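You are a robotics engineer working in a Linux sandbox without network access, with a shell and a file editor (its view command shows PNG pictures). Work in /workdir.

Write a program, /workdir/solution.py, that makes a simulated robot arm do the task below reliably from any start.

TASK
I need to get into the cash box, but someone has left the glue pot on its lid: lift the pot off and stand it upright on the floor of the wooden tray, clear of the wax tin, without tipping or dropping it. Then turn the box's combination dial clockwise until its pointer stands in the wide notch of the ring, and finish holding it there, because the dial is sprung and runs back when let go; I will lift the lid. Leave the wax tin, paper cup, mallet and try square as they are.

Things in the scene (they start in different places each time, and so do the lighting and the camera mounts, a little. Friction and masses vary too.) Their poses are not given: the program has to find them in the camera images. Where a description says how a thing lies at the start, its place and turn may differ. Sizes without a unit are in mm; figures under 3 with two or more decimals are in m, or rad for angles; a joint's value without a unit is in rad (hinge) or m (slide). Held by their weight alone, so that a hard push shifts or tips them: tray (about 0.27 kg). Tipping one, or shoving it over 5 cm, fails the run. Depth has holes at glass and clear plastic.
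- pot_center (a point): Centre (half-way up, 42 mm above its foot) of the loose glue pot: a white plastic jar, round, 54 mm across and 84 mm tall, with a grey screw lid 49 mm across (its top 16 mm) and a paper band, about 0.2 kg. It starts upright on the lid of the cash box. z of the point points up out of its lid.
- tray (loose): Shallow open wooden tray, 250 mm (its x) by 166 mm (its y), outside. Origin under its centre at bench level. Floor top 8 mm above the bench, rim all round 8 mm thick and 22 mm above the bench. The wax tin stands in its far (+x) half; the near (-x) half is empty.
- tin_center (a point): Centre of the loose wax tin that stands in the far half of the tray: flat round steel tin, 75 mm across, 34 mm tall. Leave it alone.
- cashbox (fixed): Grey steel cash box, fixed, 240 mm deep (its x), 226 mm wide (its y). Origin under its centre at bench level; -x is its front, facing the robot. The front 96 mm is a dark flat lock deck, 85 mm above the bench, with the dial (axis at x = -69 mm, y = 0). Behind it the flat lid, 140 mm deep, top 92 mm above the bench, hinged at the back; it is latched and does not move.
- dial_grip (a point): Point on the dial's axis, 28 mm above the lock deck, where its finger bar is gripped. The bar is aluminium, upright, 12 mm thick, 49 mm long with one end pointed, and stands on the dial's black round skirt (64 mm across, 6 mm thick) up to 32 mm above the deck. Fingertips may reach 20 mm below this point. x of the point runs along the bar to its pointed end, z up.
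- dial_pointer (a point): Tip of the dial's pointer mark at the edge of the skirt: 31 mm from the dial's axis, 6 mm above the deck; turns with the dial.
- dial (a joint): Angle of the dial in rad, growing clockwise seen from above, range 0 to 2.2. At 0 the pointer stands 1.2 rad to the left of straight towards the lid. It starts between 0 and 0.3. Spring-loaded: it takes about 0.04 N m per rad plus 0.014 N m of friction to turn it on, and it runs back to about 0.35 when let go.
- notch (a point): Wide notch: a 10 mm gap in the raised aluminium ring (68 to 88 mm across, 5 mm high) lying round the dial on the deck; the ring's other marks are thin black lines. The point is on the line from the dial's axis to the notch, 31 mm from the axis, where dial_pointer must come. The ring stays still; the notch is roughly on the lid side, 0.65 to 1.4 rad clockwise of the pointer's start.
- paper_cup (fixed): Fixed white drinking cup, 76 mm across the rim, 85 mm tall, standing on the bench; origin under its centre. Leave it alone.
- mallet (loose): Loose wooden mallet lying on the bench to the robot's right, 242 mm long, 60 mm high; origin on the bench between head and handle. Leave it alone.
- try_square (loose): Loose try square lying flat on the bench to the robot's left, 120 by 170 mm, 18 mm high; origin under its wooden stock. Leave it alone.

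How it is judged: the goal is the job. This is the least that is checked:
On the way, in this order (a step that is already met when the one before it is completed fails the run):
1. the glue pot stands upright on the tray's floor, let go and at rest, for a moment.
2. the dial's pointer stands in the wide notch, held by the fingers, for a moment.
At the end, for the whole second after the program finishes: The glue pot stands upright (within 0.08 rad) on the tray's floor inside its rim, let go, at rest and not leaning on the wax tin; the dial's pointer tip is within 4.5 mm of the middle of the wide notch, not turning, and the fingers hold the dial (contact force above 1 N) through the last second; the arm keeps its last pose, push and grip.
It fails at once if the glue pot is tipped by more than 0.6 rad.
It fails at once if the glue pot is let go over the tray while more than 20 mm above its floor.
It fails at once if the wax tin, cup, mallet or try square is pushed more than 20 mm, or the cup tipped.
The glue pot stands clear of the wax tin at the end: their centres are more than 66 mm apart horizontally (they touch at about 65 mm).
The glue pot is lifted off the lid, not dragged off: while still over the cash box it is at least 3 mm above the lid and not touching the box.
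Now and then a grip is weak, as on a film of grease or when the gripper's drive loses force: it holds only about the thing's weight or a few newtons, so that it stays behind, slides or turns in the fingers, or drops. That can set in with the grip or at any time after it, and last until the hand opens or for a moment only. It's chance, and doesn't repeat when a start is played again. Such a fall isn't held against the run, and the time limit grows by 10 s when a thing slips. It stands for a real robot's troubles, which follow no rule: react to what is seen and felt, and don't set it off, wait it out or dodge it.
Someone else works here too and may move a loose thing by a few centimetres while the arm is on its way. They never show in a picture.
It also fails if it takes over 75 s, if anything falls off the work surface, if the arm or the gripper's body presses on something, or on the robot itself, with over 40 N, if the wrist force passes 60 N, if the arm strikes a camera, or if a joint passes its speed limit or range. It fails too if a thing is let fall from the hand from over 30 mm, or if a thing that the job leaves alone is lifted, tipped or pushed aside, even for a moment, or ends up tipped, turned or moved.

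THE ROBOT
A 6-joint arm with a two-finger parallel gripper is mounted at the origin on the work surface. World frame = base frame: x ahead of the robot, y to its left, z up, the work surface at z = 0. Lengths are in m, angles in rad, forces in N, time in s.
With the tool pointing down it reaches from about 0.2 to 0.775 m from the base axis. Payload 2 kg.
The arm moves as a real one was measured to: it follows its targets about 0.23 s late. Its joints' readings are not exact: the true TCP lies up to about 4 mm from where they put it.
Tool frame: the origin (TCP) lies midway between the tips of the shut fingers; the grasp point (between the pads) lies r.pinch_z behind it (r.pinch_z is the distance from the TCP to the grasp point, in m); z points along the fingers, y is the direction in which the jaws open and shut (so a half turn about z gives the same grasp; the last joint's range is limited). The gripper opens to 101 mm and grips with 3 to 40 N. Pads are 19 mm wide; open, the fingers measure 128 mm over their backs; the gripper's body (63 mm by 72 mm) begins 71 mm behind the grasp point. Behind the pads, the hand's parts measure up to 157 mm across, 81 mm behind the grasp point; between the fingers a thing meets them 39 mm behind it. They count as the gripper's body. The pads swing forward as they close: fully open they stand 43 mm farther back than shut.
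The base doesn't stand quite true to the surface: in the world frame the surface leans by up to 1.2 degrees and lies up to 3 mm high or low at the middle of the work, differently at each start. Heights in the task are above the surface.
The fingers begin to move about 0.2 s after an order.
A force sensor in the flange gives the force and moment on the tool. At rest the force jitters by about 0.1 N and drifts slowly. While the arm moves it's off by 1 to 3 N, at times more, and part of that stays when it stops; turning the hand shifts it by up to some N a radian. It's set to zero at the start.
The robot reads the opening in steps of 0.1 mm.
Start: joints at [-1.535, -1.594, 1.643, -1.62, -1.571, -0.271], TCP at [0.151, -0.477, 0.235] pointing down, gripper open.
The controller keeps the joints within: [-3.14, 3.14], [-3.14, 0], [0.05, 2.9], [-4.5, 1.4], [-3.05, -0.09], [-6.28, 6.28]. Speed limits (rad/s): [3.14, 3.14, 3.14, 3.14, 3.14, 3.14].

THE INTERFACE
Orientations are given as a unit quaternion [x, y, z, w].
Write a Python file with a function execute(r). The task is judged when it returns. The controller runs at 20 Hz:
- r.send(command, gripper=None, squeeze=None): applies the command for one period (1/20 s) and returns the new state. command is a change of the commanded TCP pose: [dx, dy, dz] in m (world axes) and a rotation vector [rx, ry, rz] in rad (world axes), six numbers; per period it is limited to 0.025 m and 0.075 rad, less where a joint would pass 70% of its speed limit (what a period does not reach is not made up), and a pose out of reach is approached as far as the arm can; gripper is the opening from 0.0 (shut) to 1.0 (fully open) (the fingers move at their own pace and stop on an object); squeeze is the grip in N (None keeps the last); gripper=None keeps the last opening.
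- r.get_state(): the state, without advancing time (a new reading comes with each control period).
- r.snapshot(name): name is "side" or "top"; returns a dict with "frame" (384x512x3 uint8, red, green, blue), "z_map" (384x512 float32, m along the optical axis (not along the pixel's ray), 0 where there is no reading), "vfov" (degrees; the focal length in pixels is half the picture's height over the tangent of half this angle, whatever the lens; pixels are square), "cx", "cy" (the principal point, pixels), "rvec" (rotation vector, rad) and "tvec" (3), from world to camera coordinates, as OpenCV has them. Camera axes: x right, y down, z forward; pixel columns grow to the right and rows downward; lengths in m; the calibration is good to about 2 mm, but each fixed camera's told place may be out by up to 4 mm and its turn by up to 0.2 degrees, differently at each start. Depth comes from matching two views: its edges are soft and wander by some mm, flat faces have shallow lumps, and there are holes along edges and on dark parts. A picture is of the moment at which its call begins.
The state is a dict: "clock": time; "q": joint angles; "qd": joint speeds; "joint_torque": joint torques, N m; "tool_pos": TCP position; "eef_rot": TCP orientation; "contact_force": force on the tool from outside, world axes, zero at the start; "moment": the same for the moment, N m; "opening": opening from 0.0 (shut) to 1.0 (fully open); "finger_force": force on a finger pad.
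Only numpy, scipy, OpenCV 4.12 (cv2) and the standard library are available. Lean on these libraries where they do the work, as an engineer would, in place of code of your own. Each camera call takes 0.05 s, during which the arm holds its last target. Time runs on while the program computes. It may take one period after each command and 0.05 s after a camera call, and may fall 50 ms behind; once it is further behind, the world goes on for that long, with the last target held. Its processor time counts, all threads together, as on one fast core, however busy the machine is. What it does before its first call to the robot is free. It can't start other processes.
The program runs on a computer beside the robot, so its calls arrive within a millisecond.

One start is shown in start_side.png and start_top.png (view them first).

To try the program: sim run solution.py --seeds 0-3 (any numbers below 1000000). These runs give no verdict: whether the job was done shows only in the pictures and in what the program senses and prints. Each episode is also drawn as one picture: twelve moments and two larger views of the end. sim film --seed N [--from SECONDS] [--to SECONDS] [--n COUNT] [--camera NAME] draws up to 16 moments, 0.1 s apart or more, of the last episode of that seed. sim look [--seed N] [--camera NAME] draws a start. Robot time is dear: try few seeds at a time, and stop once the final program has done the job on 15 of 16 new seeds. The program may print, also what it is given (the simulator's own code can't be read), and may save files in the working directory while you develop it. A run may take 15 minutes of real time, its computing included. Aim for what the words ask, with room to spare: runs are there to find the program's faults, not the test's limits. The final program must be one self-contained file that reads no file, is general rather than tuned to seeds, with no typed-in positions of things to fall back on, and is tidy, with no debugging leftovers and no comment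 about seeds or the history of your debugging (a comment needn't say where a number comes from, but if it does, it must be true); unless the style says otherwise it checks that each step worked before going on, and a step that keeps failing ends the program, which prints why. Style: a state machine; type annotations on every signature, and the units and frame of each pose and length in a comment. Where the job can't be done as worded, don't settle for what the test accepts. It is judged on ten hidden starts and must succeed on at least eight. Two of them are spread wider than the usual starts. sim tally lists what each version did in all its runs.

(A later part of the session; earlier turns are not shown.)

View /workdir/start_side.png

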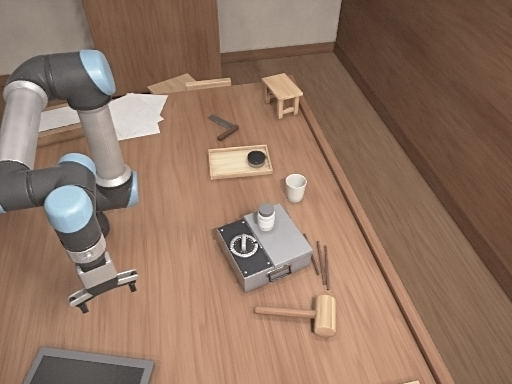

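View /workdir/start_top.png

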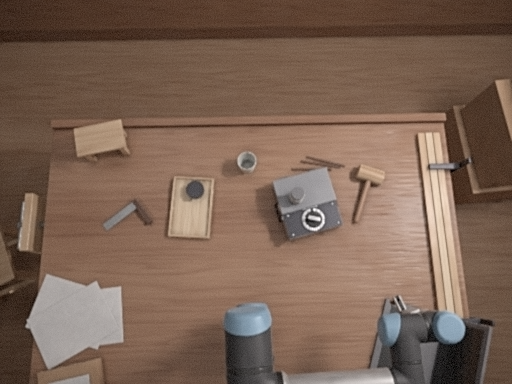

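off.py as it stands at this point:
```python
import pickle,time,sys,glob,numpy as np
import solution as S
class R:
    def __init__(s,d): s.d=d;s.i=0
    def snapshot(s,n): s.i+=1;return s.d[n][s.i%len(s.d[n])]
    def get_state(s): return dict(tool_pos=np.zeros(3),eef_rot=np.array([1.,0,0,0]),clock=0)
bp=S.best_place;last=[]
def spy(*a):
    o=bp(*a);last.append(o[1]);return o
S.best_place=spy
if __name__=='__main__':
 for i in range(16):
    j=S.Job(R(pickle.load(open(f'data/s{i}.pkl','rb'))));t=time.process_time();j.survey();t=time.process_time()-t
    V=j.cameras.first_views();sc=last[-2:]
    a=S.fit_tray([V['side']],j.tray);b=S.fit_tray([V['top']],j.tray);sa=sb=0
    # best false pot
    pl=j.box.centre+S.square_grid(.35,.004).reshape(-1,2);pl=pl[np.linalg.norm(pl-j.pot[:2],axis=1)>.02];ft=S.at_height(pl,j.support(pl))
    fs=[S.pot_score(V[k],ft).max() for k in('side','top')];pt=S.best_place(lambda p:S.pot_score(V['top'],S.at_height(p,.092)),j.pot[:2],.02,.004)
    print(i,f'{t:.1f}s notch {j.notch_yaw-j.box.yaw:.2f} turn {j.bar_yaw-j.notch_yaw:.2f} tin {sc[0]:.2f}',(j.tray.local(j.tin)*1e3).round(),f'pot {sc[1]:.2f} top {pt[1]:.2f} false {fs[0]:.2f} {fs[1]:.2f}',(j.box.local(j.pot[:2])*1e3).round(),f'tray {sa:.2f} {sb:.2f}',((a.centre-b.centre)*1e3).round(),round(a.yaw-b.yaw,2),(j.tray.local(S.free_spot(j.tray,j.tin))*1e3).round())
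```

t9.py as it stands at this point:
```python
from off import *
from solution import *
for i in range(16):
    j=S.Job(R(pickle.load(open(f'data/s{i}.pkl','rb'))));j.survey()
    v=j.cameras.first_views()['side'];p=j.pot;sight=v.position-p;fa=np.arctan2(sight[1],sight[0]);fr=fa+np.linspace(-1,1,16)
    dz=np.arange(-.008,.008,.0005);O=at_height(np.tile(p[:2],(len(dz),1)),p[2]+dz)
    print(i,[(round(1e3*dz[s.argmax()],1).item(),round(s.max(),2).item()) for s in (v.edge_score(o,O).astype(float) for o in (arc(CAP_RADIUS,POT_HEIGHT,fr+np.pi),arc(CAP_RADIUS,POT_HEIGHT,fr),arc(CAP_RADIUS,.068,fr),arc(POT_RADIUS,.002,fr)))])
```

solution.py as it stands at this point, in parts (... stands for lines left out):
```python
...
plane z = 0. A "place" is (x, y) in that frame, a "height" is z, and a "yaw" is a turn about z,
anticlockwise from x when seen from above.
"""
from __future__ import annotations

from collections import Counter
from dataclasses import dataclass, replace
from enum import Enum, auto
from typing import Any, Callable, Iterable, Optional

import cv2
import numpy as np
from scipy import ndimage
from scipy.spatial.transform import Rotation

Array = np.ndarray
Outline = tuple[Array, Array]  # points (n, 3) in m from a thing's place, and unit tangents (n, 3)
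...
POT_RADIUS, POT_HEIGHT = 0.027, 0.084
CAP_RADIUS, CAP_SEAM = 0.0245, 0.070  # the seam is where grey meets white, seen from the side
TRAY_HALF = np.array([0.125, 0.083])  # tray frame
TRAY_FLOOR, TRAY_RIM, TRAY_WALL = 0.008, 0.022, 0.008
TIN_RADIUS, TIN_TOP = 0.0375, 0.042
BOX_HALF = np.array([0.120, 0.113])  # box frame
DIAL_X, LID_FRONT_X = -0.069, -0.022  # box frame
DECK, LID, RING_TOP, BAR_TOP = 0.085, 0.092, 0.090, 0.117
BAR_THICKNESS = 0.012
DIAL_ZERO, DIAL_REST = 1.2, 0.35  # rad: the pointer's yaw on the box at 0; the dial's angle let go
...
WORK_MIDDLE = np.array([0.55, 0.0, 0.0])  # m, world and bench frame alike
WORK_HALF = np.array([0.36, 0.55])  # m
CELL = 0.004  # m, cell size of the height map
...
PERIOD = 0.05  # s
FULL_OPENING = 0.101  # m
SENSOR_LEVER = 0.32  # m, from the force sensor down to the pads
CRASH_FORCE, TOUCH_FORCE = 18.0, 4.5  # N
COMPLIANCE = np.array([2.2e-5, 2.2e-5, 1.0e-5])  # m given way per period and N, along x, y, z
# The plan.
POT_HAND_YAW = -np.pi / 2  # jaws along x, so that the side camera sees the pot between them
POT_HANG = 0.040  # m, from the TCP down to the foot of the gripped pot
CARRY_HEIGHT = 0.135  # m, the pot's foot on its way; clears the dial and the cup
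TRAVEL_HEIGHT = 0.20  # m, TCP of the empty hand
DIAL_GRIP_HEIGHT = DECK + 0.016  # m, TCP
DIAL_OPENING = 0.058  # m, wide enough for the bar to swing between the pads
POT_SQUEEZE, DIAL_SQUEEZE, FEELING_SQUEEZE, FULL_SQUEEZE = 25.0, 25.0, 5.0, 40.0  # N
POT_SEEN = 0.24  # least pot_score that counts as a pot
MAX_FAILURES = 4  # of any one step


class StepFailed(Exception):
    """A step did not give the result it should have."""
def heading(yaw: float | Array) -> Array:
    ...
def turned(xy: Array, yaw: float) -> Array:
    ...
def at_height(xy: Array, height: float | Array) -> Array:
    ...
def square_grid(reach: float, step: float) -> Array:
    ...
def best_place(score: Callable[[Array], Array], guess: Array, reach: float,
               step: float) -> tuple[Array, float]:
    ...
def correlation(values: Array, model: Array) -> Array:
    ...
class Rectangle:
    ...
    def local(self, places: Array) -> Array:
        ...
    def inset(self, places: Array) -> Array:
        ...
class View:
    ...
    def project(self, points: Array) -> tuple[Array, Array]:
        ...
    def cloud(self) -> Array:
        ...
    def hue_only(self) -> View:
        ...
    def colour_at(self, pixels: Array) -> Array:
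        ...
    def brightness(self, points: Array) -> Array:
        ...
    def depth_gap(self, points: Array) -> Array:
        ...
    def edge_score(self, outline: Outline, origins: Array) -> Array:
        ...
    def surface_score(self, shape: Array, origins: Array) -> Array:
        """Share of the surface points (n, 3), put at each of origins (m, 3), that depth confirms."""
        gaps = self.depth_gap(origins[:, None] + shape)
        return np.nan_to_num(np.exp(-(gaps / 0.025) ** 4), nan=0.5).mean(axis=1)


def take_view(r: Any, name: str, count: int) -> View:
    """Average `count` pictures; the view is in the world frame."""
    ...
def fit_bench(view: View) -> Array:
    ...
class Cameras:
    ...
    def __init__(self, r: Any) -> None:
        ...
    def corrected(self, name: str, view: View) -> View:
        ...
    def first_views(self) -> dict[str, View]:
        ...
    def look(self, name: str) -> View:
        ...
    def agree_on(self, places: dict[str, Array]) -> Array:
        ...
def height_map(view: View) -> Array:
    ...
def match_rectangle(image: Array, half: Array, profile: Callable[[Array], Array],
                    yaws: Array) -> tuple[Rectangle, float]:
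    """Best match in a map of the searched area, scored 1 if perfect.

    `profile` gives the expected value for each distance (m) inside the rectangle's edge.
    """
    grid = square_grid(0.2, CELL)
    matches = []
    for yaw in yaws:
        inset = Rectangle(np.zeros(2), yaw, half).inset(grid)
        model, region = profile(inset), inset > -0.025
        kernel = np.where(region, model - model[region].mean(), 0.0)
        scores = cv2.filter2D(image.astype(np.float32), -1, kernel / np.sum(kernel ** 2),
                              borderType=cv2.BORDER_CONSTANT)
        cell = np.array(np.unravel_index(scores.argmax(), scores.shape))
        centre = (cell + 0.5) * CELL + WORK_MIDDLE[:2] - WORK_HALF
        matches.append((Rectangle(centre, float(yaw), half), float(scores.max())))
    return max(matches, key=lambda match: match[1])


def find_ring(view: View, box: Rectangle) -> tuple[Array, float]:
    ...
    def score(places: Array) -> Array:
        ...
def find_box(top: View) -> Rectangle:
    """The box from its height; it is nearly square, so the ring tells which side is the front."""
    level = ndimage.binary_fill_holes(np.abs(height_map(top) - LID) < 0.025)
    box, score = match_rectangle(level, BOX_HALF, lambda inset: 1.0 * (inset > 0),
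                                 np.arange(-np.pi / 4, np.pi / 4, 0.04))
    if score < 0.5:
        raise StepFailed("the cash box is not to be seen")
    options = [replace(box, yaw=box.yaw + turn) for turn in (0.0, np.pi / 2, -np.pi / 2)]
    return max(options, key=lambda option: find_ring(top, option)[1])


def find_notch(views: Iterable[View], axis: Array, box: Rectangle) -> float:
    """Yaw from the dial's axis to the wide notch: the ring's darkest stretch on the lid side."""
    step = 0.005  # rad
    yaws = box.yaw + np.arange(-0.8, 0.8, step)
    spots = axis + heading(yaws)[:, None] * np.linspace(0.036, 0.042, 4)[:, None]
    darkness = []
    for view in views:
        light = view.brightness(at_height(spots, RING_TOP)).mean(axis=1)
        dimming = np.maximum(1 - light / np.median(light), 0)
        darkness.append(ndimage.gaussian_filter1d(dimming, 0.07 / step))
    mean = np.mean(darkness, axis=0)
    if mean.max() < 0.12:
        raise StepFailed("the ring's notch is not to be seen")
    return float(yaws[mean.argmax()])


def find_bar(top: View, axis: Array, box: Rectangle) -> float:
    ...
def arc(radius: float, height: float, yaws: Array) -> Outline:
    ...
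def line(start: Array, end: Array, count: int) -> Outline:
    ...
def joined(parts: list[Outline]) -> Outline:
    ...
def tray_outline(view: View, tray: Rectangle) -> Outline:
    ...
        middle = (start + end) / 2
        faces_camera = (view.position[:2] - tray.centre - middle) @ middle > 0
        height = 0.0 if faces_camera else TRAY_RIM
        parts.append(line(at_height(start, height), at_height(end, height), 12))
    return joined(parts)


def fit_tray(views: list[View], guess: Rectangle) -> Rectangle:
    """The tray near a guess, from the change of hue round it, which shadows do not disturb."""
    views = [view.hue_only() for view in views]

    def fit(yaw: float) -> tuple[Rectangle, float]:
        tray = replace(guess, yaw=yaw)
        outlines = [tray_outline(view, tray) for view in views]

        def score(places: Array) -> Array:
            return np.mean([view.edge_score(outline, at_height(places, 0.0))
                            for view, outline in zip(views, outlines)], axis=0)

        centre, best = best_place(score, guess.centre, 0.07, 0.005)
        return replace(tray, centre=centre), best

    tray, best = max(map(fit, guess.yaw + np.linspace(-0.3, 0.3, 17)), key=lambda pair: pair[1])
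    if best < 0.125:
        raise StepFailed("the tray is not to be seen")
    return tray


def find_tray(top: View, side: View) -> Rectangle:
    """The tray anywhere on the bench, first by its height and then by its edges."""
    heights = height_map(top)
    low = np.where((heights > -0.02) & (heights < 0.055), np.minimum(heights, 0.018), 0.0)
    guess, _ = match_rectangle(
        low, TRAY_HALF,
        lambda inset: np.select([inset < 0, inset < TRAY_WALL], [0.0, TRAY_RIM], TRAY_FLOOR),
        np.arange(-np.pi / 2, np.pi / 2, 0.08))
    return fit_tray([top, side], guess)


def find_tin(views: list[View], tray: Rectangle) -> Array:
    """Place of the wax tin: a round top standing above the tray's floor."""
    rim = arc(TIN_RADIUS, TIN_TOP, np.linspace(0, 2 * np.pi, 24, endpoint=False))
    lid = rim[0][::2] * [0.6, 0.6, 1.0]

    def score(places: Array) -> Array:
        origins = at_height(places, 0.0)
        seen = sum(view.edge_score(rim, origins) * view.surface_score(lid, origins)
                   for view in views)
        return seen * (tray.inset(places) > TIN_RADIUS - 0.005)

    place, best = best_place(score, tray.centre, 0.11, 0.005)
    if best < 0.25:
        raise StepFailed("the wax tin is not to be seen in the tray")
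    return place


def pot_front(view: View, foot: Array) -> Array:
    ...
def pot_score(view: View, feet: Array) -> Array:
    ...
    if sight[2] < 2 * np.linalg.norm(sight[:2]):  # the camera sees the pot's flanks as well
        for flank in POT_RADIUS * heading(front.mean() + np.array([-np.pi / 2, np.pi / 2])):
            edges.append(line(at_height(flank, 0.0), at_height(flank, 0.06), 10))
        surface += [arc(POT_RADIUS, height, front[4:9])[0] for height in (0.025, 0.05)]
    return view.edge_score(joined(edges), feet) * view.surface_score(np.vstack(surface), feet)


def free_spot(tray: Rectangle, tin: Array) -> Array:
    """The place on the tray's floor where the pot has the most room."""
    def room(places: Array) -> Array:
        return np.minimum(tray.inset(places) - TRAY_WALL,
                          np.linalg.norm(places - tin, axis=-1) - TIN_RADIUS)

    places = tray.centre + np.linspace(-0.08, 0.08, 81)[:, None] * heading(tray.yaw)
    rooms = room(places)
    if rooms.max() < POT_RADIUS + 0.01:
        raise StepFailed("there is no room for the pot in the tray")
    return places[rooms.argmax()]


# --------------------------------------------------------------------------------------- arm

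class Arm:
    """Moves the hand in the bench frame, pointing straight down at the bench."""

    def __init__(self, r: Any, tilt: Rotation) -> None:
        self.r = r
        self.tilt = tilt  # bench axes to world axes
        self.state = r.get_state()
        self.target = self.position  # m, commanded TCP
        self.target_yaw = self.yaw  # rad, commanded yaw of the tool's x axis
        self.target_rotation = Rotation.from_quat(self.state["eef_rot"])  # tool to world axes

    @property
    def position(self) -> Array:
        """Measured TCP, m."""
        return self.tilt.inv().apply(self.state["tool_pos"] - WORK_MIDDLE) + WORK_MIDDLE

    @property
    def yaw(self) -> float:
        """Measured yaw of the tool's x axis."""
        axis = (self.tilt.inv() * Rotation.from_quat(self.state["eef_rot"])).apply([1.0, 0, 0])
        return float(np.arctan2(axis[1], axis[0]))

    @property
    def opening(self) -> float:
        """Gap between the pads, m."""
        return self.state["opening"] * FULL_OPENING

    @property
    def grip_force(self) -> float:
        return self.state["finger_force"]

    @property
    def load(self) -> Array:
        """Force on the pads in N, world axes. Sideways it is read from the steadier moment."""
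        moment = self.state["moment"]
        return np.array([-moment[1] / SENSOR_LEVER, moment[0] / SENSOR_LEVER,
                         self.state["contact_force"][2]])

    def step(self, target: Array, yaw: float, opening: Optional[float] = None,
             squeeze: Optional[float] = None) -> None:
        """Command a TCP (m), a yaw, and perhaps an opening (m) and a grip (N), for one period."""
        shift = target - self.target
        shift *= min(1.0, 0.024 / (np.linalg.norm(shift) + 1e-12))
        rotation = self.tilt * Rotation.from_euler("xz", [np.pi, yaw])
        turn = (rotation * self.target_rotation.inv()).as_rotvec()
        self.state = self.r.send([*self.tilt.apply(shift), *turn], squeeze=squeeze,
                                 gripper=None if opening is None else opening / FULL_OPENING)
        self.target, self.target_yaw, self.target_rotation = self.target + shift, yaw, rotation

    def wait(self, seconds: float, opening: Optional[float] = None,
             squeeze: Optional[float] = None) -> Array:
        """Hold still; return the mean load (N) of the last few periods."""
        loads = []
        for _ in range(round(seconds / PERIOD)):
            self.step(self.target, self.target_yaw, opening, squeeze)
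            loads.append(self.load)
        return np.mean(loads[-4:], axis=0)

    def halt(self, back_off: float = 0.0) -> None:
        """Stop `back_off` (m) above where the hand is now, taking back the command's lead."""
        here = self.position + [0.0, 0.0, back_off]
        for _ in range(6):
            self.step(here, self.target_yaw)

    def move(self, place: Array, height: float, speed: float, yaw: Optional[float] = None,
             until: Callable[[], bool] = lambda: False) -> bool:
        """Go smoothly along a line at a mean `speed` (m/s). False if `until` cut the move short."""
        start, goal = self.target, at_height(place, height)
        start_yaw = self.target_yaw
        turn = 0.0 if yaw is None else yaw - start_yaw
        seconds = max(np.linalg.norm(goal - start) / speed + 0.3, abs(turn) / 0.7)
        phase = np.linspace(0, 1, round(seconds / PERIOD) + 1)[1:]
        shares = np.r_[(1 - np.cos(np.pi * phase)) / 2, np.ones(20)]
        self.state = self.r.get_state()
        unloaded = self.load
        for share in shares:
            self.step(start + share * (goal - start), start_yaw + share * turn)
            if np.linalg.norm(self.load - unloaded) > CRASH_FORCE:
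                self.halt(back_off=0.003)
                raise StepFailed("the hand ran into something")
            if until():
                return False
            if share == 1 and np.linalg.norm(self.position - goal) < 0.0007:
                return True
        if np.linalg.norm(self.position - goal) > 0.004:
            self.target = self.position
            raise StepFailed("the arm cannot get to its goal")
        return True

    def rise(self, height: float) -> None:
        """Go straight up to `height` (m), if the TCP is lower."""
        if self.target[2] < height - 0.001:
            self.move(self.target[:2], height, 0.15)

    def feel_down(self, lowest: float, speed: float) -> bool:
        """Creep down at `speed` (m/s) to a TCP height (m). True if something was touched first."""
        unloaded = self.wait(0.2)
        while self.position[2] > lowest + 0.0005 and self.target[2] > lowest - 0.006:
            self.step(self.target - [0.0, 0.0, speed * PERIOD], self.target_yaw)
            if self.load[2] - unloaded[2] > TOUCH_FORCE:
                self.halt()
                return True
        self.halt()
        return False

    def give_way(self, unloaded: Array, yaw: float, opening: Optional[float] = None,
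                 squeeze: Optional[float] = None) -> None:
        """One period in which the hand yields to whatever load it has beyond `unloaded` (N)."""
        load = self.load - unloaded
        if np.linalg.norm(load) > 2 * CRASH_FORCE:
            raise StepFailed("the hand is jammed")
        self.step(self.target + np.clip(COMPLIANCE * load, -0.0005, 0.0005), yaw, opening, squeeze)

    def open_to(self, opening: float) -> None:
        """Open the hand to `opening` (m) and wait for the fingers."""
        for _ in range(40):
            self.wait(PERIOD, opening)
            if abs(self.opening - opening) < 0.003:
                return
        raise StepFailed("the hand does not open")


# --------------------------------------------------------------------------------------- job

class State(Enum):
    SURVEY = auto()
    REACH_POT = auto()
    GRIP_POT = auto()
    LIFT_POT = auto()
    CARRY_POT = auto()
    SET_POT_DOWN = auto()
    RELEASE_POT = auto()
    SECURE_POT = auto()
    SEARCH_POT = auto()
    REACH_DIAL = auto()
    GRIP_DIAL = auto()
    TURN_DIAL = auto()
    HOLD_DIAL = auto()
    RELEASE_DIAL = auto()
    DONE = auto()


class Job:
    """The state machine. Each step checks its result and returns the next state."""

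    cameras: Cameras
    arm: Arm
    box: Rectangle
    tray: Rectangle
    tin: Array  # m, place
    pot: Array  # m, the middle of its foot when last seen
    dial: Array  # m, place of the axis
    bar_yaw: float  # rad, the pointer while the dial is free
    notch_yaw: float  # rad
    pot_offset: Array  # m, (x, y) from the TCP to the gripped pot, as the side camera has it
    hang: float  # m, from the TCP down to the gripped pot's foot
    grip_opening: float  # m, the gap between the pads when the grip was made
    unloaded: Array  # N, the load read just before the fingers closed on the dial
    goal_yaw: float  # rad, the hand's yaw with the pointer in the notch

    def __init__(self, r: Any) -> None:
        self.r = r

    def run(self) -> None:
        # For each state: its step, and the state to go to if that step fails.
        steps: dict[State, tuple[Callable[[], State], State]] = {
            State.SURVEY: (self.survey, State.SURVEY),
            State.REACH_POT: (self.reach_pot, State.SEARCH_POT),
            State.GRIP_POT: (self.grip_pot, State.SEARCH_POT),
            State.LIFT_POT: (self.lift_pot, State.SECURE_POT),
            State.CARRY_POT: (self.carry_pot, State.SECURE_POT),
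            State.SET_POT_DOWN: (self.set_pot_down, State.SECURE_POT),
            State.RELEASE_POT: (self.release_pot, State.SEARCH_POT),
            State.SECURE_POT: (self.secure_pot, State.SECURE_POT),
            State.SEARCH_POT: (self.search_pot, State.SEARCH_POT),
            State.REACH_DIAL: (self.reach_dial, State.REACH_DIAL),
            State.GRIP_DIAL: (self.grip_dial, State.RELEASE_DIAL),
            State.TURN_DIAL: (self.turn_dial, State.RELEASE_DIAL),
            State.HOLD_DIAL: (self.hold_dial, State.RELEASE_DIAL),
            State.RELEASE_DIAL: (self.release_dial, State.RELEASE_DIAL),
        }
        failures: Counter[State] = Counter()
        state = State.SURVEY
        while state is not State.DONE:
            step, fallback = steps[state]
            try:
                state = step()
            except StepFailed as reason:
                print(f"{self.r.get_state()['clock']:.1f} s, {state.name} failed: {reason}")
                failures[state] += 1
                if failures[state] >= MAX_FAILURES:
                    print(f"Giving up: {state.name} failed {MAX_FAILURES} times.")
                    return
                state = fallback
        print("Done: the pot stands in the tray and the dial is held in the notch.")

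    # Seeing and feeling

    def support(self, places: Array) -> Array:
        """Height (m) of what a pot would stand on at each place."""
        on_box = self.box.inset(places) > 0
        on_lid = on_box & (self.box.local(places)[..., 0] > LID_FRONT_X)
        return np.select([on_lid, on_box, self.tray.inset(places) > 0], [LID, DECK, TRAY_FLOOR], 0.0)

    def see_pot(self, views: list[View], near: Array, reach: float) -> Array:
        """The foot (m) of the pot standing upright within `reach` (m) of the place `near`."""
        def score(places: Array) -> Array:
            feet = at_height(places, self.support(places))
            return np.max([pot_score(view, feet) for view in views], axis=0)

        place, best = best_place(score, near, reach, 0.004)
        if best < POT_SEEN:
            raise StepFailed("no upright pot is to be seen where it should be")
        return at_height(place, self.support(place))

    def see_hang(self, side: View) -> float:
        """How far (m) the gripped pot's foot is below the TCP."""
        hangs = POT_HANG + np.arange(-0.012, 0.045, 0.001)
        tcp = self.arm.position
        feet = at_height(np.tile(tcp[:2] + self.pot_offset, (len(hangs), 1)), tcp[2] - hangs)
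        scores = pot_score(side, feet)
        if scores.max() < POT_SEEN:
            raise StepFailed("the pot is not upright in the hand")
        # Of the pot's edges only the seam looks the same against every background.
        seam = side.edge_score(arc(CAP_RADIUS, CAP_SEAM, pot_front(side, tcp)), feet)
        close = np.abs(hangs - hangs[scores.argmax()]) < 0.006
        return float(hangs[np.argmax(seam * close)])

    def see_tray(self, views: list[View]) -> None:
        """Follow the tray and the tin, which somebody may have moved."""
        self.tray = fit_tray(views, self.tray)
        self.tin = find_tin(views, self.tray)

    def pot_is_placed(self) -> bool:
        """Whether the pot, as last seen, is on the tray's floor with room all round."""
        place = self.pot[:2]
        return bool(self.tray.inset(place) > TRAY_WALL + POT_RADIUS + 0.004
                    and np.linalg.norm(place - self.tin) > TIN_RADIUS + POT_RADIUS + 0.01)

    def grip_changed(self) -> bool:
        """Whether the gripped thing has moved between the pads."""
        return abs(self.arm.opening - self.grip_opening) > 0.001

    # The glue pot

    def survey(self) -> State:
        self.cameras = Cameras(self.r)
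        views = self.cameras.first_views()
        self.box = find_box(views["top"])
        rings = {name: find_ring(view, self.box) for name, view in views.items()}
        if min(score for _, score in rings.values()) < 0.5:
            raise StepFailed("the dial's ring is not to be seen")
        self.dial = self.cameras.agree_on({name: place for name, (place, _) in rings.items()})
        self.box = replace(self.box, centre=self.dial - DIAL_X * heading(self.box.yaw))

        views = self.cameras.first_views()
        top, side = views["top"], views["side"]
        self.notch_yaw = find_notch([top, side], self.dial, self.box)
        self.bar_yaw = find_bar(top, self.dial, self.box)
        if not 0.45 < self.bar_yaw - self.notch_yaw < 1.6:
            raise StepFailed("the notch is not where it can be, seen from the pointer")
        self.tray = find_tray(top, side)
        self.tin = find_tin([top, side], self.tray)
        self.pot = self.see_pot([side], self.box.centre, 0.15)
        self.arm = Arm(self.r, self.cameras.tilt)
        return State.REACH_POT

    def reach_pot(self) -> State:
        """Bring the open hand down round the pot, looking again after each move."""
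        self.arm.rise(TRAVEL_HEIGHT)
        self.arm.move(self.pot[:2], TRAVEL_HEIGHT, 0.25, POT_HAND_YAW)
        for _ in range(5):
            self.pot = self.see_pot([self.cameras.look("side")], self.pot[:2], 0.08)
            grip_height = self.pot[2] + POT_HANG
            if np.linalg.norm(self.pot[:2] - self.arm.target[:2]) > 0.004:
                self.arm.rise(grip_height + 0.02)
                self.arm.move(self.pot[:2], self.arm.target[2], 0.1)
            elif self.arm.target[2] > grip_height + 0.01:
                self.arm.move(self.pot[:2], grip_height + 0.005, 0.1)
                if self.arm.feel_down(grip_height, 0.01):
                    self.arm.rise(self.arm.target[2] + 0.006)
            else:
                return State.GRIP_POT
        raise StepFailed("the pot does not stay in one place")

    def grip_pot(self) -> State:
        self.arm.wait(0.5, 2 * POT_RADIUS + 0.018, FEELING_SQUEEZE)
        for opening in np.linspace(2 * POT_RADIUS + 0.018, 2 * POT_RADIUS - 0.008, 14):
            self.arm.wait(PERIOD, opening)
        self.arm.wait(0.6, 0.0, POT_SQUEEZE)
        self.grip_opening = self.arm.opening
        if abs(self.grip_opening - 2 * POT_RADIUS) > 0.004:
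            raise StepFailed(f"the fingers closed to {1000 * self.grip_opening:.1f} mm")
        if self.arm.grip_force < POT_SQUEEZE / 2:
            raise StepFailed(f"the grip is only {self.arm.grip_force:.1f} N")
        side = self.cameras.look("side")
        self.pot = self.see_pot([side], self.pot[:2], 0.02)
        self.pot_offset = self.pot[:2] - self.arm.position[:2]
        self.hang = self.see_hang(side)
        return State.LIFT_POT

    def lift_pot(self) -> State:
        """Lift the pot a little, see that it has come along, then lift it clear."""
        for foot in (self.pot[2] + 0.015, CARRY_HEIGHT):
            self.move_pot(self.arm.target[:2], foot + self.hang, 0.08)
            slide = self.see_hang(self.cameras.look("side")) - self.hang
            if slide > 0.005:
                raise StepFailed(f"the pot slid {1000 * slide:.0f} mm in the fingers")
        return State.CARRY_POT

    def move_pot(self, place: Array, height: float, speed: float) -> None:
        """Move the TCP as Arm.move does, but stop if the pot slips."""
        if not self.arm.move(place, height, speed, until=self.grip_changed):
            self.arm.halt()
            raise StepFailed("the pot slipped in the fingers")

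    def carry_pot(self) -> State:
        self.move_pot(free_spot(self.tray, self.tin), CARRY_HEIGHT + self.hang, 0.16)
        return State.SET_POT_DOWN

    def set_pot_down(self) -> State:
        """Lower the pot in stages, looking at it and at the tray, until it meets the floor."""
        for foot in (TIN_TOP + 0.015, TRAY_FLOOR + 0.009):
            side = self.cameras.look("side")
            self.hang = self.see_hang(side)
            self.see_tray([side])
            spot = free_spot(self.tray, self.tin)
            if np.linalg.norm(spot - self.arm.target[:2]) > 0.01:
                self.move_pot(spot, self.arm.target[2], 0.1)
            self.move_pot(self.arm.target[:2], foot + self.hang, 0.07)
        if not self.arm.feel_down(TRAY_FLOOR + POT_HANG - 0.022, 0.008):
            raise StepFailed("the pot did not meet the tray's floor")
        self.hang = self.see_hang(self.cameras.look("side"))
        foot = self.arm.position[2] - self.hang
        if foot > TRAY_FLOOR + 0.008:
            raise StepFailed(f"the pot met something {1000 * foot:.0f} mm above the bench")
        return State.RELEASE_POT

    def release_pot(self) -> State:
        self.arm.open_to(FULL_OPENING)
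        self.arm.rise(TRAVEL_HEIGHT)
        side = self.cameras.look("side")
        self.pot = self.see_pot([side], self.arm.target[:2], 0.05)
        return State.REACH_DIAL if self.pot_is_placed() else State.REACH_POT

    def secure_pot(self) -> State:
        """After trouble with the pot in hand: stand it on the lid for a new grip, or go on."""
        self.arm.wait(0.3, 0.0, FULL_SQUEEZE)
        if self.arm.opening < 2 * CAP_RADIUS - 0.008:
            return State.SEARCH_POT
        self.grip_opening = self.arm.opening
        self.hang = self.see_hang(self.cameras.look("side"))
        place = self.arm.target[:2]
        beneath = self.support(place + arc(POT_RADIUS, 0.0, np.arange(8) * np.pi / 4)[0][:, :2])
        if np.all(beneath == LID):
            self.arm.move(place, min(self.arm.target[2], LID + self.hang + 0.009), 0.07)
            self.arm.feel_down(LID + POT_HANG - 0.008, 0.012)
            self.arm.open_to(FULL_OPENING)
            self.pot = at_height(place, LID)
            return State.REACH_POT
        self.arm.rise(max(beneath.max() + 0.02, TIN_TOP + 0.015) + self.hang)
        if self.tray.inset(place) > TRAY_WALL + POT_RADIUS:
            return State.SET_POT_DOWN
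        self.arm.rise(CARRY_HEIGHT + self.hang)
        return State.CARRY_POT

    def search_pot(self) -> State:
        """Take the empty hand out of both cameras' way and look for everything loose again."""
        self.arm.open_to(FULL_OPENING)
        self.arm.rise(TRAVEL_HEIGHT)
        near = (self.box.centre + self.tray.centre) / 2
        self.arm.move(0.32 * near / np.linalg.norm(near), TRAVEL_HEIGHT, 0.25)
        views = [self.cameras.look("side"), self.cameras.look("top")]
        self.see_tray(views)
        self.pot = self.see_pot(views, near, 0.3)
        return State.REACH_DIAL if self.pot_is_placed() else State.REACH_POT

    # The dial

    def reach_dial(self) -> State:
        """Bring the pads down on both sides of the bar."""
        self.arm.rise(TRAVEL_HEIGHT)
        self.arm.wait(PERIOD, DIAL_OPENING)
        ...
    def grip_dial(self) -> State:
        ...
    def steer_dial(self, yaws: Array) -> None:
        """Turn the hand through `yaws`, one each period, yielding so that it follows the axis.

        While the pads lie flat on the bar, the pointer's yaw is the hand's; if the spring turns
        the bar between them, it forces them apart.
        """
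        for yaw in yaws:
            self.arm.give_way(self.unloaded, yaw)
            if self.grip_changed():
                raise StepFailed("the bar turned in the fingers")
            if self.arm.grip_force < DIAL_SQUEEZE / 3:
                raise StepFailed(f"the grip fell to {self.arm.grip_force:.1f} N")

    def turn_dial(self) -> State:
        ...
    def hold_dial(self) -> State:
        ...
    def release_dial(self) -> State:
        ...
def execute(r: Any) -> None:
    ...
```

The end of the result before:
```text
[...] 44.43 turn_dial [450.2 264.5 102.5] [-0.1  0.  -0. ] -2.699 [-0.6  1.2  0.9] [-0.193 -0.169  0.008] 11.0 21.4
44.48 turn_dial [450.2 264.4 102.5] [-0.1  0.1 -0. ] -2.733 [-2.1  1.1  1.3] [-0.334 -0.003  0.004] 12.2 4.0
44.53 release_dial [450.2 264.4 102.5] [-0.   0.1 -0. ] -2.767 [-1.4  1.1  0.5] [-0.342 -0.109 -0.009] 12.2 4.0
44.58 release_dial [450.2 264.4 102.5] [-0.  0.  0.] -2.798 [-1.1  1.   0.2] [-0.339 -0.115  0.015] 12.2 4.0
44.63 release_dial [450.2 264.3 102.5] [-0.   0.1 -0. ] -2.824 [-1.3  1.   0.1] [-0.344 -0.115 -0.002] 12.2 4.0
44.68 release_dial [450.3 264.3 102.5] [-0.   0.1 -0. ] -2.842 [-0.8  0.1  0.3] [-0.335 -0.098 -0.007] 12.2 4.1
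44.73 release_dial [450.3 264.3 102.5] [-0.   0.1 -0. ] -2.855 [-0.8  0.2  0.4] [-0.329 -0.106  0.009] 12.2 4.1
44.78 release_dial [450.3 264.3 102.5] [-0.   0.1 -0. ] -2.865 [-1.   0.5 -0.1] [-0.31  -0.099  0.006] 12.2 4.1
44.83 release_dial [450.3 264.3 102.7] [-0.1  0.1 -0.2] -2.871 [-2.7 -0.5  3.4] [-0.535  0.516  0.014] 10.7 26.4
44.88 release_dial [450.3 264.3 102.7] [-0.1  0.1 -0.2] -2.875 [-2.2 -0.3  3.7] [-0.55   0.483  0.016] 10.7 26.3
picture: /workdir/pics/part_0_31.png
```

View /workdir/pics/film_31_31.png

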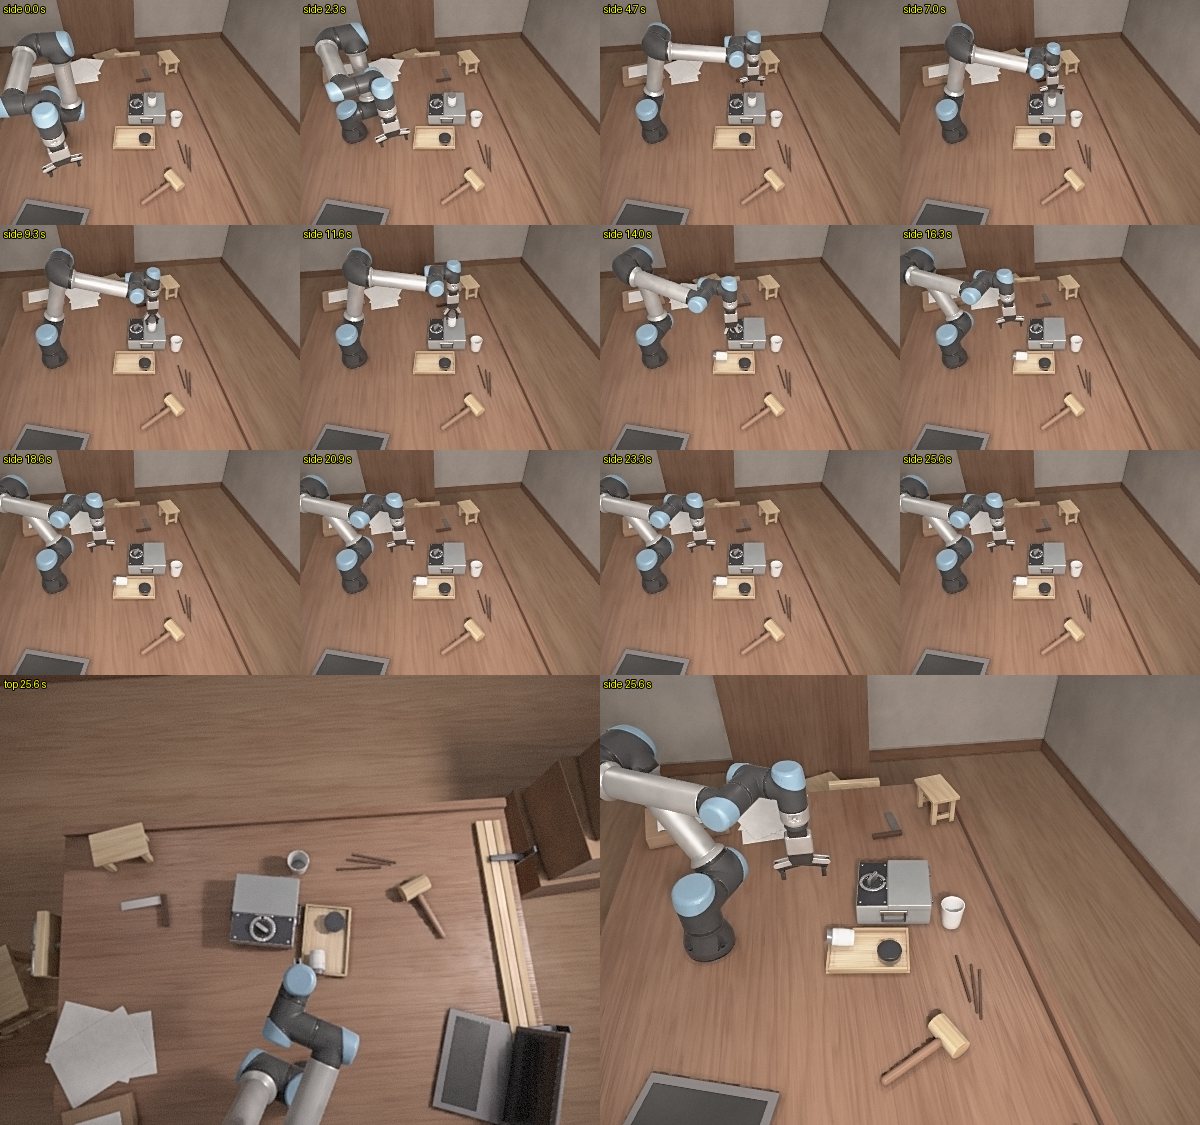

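```bash
cd /workdir; python3 - <<'E'
s=open('solution.py').read()
def rep(a,b):
    global s
    assert s.count(a)==1,(s.count(a),a)
    s=s.replace(a,b)
def between(a,b,new):
    global s
    i=s.index(a);j=s.index(b,i);s=s[:i]+new+s[j:]
rep("from typing import Any, Callable, Iterable, Optional","from functools import partial\nfrom operator import itemgetter\nfrom typing import Any, Callable, Optional")
rep("views: Iterable[View]","views: list[View]")
rep("POT_SQUEEZE, DIAL_SQUEEZE, FEELING_SQUEEZE, FULL_SQUEEZE = 25.0, 25.0, 5.0, 40.0  # N","POT_SQUEEZE, DIAL_SQUEEZE, FEELING_SQUEEZE = 25.0, 25.0, 5.0  # N\nLEAST_POT_GRIP, LEAST_DIAL_GRIP = 17.0, 8.0  # N on a pad; below this the grip is made anew")
rep("max(matches, key=lambda match: match[1])","max(matches, key=itemgetter(1))")
rep("key=lambda pair: pair[1])\n    if best < 0.125","key=itemgetter(1))\n    if best < 0.11")
between("    level = ndimage.binary_fill_holes","def find_notch",'''    def profile(inset: Array) -> Array:
        return (inset > 0).astype(float)

    level = ndimage.binary_fill_holes(np.abs(height_map(top) - LID) < 0.025)
    box, score = match_rectangle(level, BOX_HALF, profile, np.arange(-np.pi / 4, np.pi / 4, 0.04))
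    if score < 0.5:
        raise StepFailed("the cash box is not to be seen")
    options = [replace(box, yaw=box.yaw + turn) for turn in (0.0, np.pi / 2, -np.pi / 2)]
    return options[np.argmax([find_ring(top, option)[1] for option in options])]


''')
rep("from functools import partial\n","")
between("    heights = height_map(top)\n","def find_tin",'''    def profile(inset: Array) -> Array:
        return np.select([inset < 0, inset < TRAY_WALL], [0.0, TRAY_RIM], TRAY_FLOOR)

    heights = height_map(top)
    beside_tall = cv2.dilate(heights, np.ones((7, 7))) > 0.065  # soft edges there look like a rim
    low = np.where(beside_tall | (heights < -0.02), 0.0, np.minimum(heights, 0.018))
    guess, _ = match_rectangle(low, TRAY_HALF, profile, np.arange(-np.pi / 2, np.pi / 2, 0.08))
    return fit_tray([top, side], guess)


''')
rep('''        """Share of the surface points (n, 3), put at each of origins (m, 3), that depth confirms."""
        gaps = self.depth_gap(origins[:, None] + shape)
        return np.nan_to_num(np.exp(-(gaps / 0.025) ** 4), nan=0.5).mean(axis=1)
''','''        """Share of the surface points (n, 3), put at each of origins (m, 3), that depth confirms.

        Points that are hidden or have no reading count half.
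        """
        gaps = self.depth_gap(origins[:, None] + shape)
        return np.where(gaps > -0.06, np.exp(-(gaps / 0.025) ** 4), 0.5).mean(axis=1)
''')
between("def free_spot","# -------",'''def clearance(tray: Rectangle, tin: Array, places: Array) -> Array:
    """Gap (m) from a pot at each place to the nearer of the tray's rim and the tin."""
    return np.minimum(tray.inset(places) - TRAY_WALL,
                      np.linalg.norm(places - tin, axis=-1) - TIN_RADIUS) - POT_RADIUS


def free_spot(tray: Rectangle, tin: Array) -> Array:
    """The place on the tray's long axis where the pot has the most room."""
    places = tray.centre + np.linspace(-0.08, 0.08, 81)[:, None] * heading(tray.yaw)
    gaps = clearance(tray, tin, places)
    if gaps.max() < 0.01:
        raise StepFailed("there is no room for the pot in the tray")
    return places[gaps.argmax()]


''')
rep("until: Callable[[], bool] = lambda: False)","until: Optional[Callable[[], bool]] = None)")
rep("            if until():","            if until is not None and until():")
rep("    pot_offset: Array","    home: Array  # m, the TCP at the start, where the arm hides nothing\n    pot_offset: Array")
rep("        self.arm = Arm(self.r, self.cameras.tilt)\n","        self.arm = Arm(self.r, self.cameras.tilt)\n        self.home = self.arm.position\n")
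rep("np.arange(-0.012, 0.045, 0.001)","np.arange(-0.016, 0.045, 0.001)")
between('''        place = self.pot[:2]
        return bool''',"    def grip_changed",'''        return bool(clearance(self.tray, self.tin, self.pot[:2]) > 0.008)

''')
rep("for _ in range(5):\n            self.pot","for _ in range(6):\n            self.pot")
between("    def grip_pot","    # The dial",'''    def check_pot_grip(self) -> None:
        if self.arm.grip_force < LEAST_POT_GRIP:
            raise StepFailed(f"the grip is only {self.arm.grip_force:.1f} N")

    def grip_pot(self) -> State:
        """Close gently, so that the pot is eased to the middle, then squeeze."""
        self.arm.wait(0.5, 2 * POT_RADIUS + 0.018, FEELING_SQUEEZE)
        for opening in np.linspace(2 * POT_RADIUS + 0.018, 2 * POT_RADIUS - 0.008, 14):
            self.arm.wait(PERIOD, opening)
        self.arm.wait(0.6, 0.0, POT_SQUEEZE)
        self.grip_opening = self.arm.opening
        if abs(self.grip_opening - 2 * POT_RADIUS) > 0.004:
            raise StepFailed(f"the fingers closed to {1000 * self.grip_opening:.1f} mm")
        self.check_pot_grip()
        side = self.cameras.look("side")
        self.pot = self.see_pot([side], self.pot[:2], 0.02)
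        self.pot_offset = self.pot[:2] - self.arm.position[:2]
        self.hang = self.see_hang(side)
        return State.LIFT_POT

    def move_pot(self, place: Array, foot: float, speed: float) -> None:
        """Move the hand to a place, with the pot's foot at a height (m); stop if the pot slips."""
        if not self.arm.move(place, foot + self.hang, speed, until=self.grip_changed):
            raise StepFailed("the pot slipped in the fingers")

    def lift_pot(self) -> State:
        """Lift the pot a little, see that it has come along, then lift it clear."""
        for foot in (self.pot[2] + 0.012, CARRY_HEIGHT):
            self.move_pot(self.arm.target[:2], foot, 0.08)
            slide = self.see_hang(self.cameras.look("side")) - self.hang
            if slide > 0.006:
                raise StepFailed(f"the pot slid {1000 * slide:.0f} mm in the fingers")
            self.check_pot_grip()
        return State.CARRY_POT

    def carry_pot(self) -> State:
        self.arm.rise(CARRY_HEIGHT + self.hang)
        self.move_pot(free_spot(self.tray, self.tin), CARRY_HEIGHT, 0.14)
        return State.SET_POT_DOWN

    def lower_pot(self, foot: float) -> None:
        """Bring the pot's foot straight down to a height (m), unless it is lower already."""
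        if self.arm.target[2] - self.hang > foot:
            self.move_pot(self.arm.target[:2], foot, 0.07)

    def stand_pot(self, floor: float) -> None:
        """Lower the pot until it stands on the surface at height `floor` (m)."""
        self.lower_pot(floor + 0.01)
        # A weak grip lets the pot slide instead of pressing, so the camera has the last word.
        self.arm.feel_down(floor + self.hang - 0.012, 0.008)
        self.hang = self.see_hang(self.cameras.look("side"))
        gap = self.arm.position[2] - self.hang - floor
        if gap > 0.011:
            raise StepFailed(f"the pot stopped {1000 * gap:.0f} mm too high")

    def set_pot_down(self) -> State:
        """Look at the pot and the tray from above and again from just over the rim; then land."""
        low = TIN_TOP + 0.015  # m, height of the pot's foot that still clears the rim and the tin
        for _ in range(2):
            side = self.cameras.look("side")
            self.hang = self.see_hang(side)
            self.see_tray([side])
            spot = free_spot(self.tray, self.tin)
            if np.linalg.norm(spot - self.arm.target[:2]) > 0.012:
                self.arm.rise(low + self.hang)
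                self.move_pot(spot, self.arm.target[2] - self.hang, 0.1)
            self.lower_pot(low)
        self.stand_pot(TRAY_FLOOR)
        return State.RELEASE_POT

    def release_pot(self) -> State:
        """Let go and see where the pot stands; anywhere but in the tray it is picked up again."""
        self.arm.open_to(FULL_OPENING)
        self.arm.rise(TRAVEL_HEIGHT)
        self.pot = self.see_pot([self.cameras.look("side")], self.arm.target[:2], 0.05)
        return State.REACH_DIAL if self.pot_is_placed() else State.REACH_POT

    def secure_pot(self) -> State:
        """After trouble with the pot in hand, take it to the nearest level surface."""
        self.arm.wait(0.5)
        if self.arm.opening < 2 * CAP_RADIUS - 0.008:
            return State.SEARCH_POT
        self.grip_opening = self.arm.opening
        self.hang = self.see_hang(self.cameras.look("side"))
        place = self.arm.target[:2]
        if clearance(self.tray, self.tin, place) > 0.015:
            return State.SET_POT_DOWN
        floors = self.support(place + (POT_RADIUS + 0.005) * heading(np.arange(8) * np.pi / 4))
        level = np.ptp(floors) == 0 and floors[0] != DECK
        if level and self.arm.target[2] - self.hang < floors[0] + 0.05:
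            self.stand_pot(floors[0])
            return State.RELEASE_POT
        return State.CARRY_POT

    def search_pot(self) -> State:
        """Take the empty hand out of both cameras' way and look for everything loose again."""
        self.arm.open_to(FULL_OPENING)
        self.arm.rise(TRAVEL_HEIGHT)
        self.arm.move(self.home[:2], self.home[2], 0.3)
        views = [self.cameras.look("side"), self.cameras.look("top")]
        self.see_tray(views)
        self.pot = self.see_pot(views, (self.box.centre + self.tray.centre) / 2, 0.4)
        return State.REACH_DIAL if self.pot_is_placed() else State.REACH_POT

''')
rep("State.GRIP_POT: (self.grip_pot, State.SEARCH_POT)","State.GRIP_POT: (self.grip_pot, State.RELEASE_POT)")
rep("self.arm.grip_force < DIAL_SQUEEZE / 3","self.arm.grip_force < LEAST_DIAL_GRIP")
rep('"no upright pot is to be seen where it should be"','"no upright pot is to be seen"')
open('solution.py','w').write(s)
E
cat > t10.py <<'E'
from off import *
from solution import *
mr=S.match_rectangle
def spy(image,half,profile,yaws):
    o=mr(image,half,profile,yaws)
    G=(np.stack(np.mgrid[:image.shape[0],:image.shape[1]],-1)+.5)*CELL+WORK_MIDDLE[:2]-WORK_HALF
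    print(f'{o[1]:.2f}/{mr(np.where(o[0].inset(G)>-.02,0,image),half,profile,yaws)[1]:.2f}',end='  ');return o
S.match_rectangle=spy
for i in range(16):
    j=S.Job(R(pickle.load(open(f'data/s{i}.pkl','rb'))));j.survey()
    V=j.cameras.first_views()
    pl=j.box.centre+S.square_grid(.4,.004).reshape(-1,2);pl=pl[np.linalg.norm(pl-j.pot[:2],axis=1)>.02];ft=S.at_height(pl,j.support(pl))
    t=time.process_time();p=j.see_pot(list(V.values()),(j.box.centre+j.tray.centre)/2,.4);t=time.process_time()-t
    print([round(float(S.pot_score(V[k],ft).max()),2) for k in V],((p-j.pot)*1e3).round(),round(t,2),(j.tray.local(j.tin)*1e3).round())
E
python3 t10.py
```

```text
0.90/0.01  0.46/0.29  
Traceback (most recent call last):
  File "/workdir/t10.py", line 13, in <module>
    t=time.process_time();p=j.see_pot(list(V.values()),(j.box.centre+j.tray.centre)/2,.4);t=time.process_time()-t
                            ~~~~~~~~~^^^^^^^^^^^^^^^^^^^^^^^^^^^^^^^^^^^^^^^^^^^^^^^^^^^^
  File "/workdir/solution.py", line 667, in see_pot
    place, best = best_place(score, near, reach, 0.004)
                  ~~~~~~~~~~^^^^^^^^^^^^^^^^^^^^^^^^^^^
  File "/workdir/off.py", line 9, in spy
    o=bp(*a);last.append(o[1]);return o
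  File "/workdir/solution.py", line 94, in best_place
    scores = score(places)
  File "/workdir/solution.py", line 665, in score
    return np.max([pot_score(view, feet) for view in views], axis=0)
                   ~~~~~~~~~^^^^^^^^^^^^
  File "/workdir/solution.py", line 436, in pot_score
    return view.edge_score(joined(edges), feet) * view.surface_score(np.vstack(surface), feet)
           ~~~~~~~~~~~~~~~^^^^^^^^^^^^^^^^^^^^^
  File "/workdir/solution.py", line 178, in edge_score
    one, other = self.colour_at(pixels + across), self.colour_at(pixels - across)
                 ~~~~~~~~~~~~~~^^^^^^^^^^^^^^^^^
  File "/workdir/solution.py", line 154, in colour_at
    return cv2.remap(self.colour, pixels, None, cv2.INTER_LINEAR,
           ~~~~~~~~~^^^^^^^^^^^^^^^^^^^^^^^^^^^^^^^^^^^^^^^^^^^^^
cv2.error: OpenCV(4.12.0) /io/opencv/modules/imgproc/src/imgwarp.cpp:1713: error: (-215:Assertion failed) dst.cols < SHRT_MAX && dst.rows < SHRT_MAX && src.cols < SHRT_MAX && src.rows < SHRT_MAX in function 'remap'
```

```bash
cd /workdir; python3 - <<'E'
s=open('solution.py').read()
s=s.replace("""        scores = score(places)
""","""        batches = np.array_split(places, len(places) // 4000 + 1)  # cv2.remap takes only so many
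        scores = np.concatenate([score(batch) for batch in batches])
""")
open('solution.py','w').write(s)
E
python3 t10.py; wc -l solution.py
```

```text
0.90/0.01  0.46/0.29  913 solution.py
Traceback (most recent call last):
  File "/workdir/t10.py", line 14, in <module>
    print([round(float(S.pot_score(V[k],ft).max()),2) for k in V],((p-j.pot)*1e3).round(),round(t,2),(j.tray.local(j.tin)*1e3).round())
                       ~~~~~~~~~~~^^^^^^^^^
  File "/workdir/solution.py", line 437, in pot_score
    return view.edge_score(joined(edges), feet) * view.surface_score(np.vstack(surface), feet)
           ~~~~~~~~~~~~~~~^^^^^^^^^^^^^^^^^^^^^
  File "/workdir/solution.py", line 179, in edge_score
    one, other = self.colour_at(pixels + across), self.colour_at(pixels - across)
                 ~~~~~~~~~~~~~~^^^^^^^^^^^^^^^^^
  File "/workdir/solution.py", line 155, in colour_at
    return cv2.remap(self.colour, pixels, None, cv2.INTER_LINEAR,
           ~~~~~~~~~^^^^^^^^^^^^^^^^^^^^^^^^^^^^^^^^^^^^^^^^^^^^^
cv2.error: OpenCV(4.12.0) /io/opencv/modules/imgproc/src/imgwarp.cpp:1713: error: (-215:Assertion failed) dst.cols < SHRT_MAX && dst.rows < SHRT_MAX && src.cols < SHRT_MAX && src.rows < SHRT_MAX in function 'remap'
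```

```bash
cd /workdir; sed -i 's/float(S.pot_score(V\[k\],ft).max())/float(max(S.pot_score(V[k],b).max() for b in np.array_split(ft,10)))/' t10.py; python3 t10.py; grep -nE "^(def|class) |    def " solution.py | awk '{print $2,$3}' | cut -d'(' -f1 | sort | uniq -d; awk 'length>100{print FILENAME": "FNR}' solution.py
```

```text
0.90/0.01  0.46/0.29  [0.2, 0.2] [-0.  0.  0.] 0.6 [ 64. -13.]
0.90/0.01  0.44/0.22  [0.2, 0.21] [-0. -0.  0.] 0.61 [67. -7.]
0.85/0.01  0.51/0.29  [0.24, 0.19] [-0.  0.  0.] 0.53 [ 69. -18.]
0.90/0.02  0.50/0.33  [0.14, 0.21] [ 0. -0.  0.] 0.58 [66.  9.]
0.87/0.01  0.50/0.25  [0.17, 0.23] [-0. -0.  0.] 0.56 [ 64. -15.]
0.92/0.01  0.43/0.24  [0.14, 0.22] [-0.  0.  0.] 0.57 [66.  7.]
0.89/0.01  0.41/0.29  [0.16, 0.21] [ 0. -0.  0.] 0.54 [68.  6.]
0.88/0.01  0.42/0.29  [0.15, 0.19] [-0. -0.  0.] 0.58 [61. 16.]
0.90/0.01  0.51/0.24  [0.18, 0.2] [-0.  0.  0.] 0.57 [65.  2.]
0.91/0.02  0.54/0.32  [0.21, 0.2] [ 1. -0.  0.] 0.56 [67. 13.]
0.91/0.02  0.46/0.29  [0.18, 0.17] [-0. -0.  0.] 0.53 [ 67. -21.]
0.91/0.01  0.47/0.27  [0.12, 0.2] [0. 0. 0.] 0.56 [ 71. -11.]
0.90/0.02  0.46/0.33  [0.16, 0.2] [ 0. -0.  0.] 0.55 [ 69. -13.]
0.91/0.01  0.45/0.29  [0.13, 0.2] [-0.  0.  0.] 0.58 [67. 23.]
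0.90/0.01  0.49/0.27  [0.14, 0.19] [ 1. -0.  0.] 0.57 [60. 15.]
0.91/0.00  0.51/0.31  [0.17, 0.2] [-0. -0.  0.] 0.62 [61. -2.]
def __init__
def profile
def score
solution.py: 660
```

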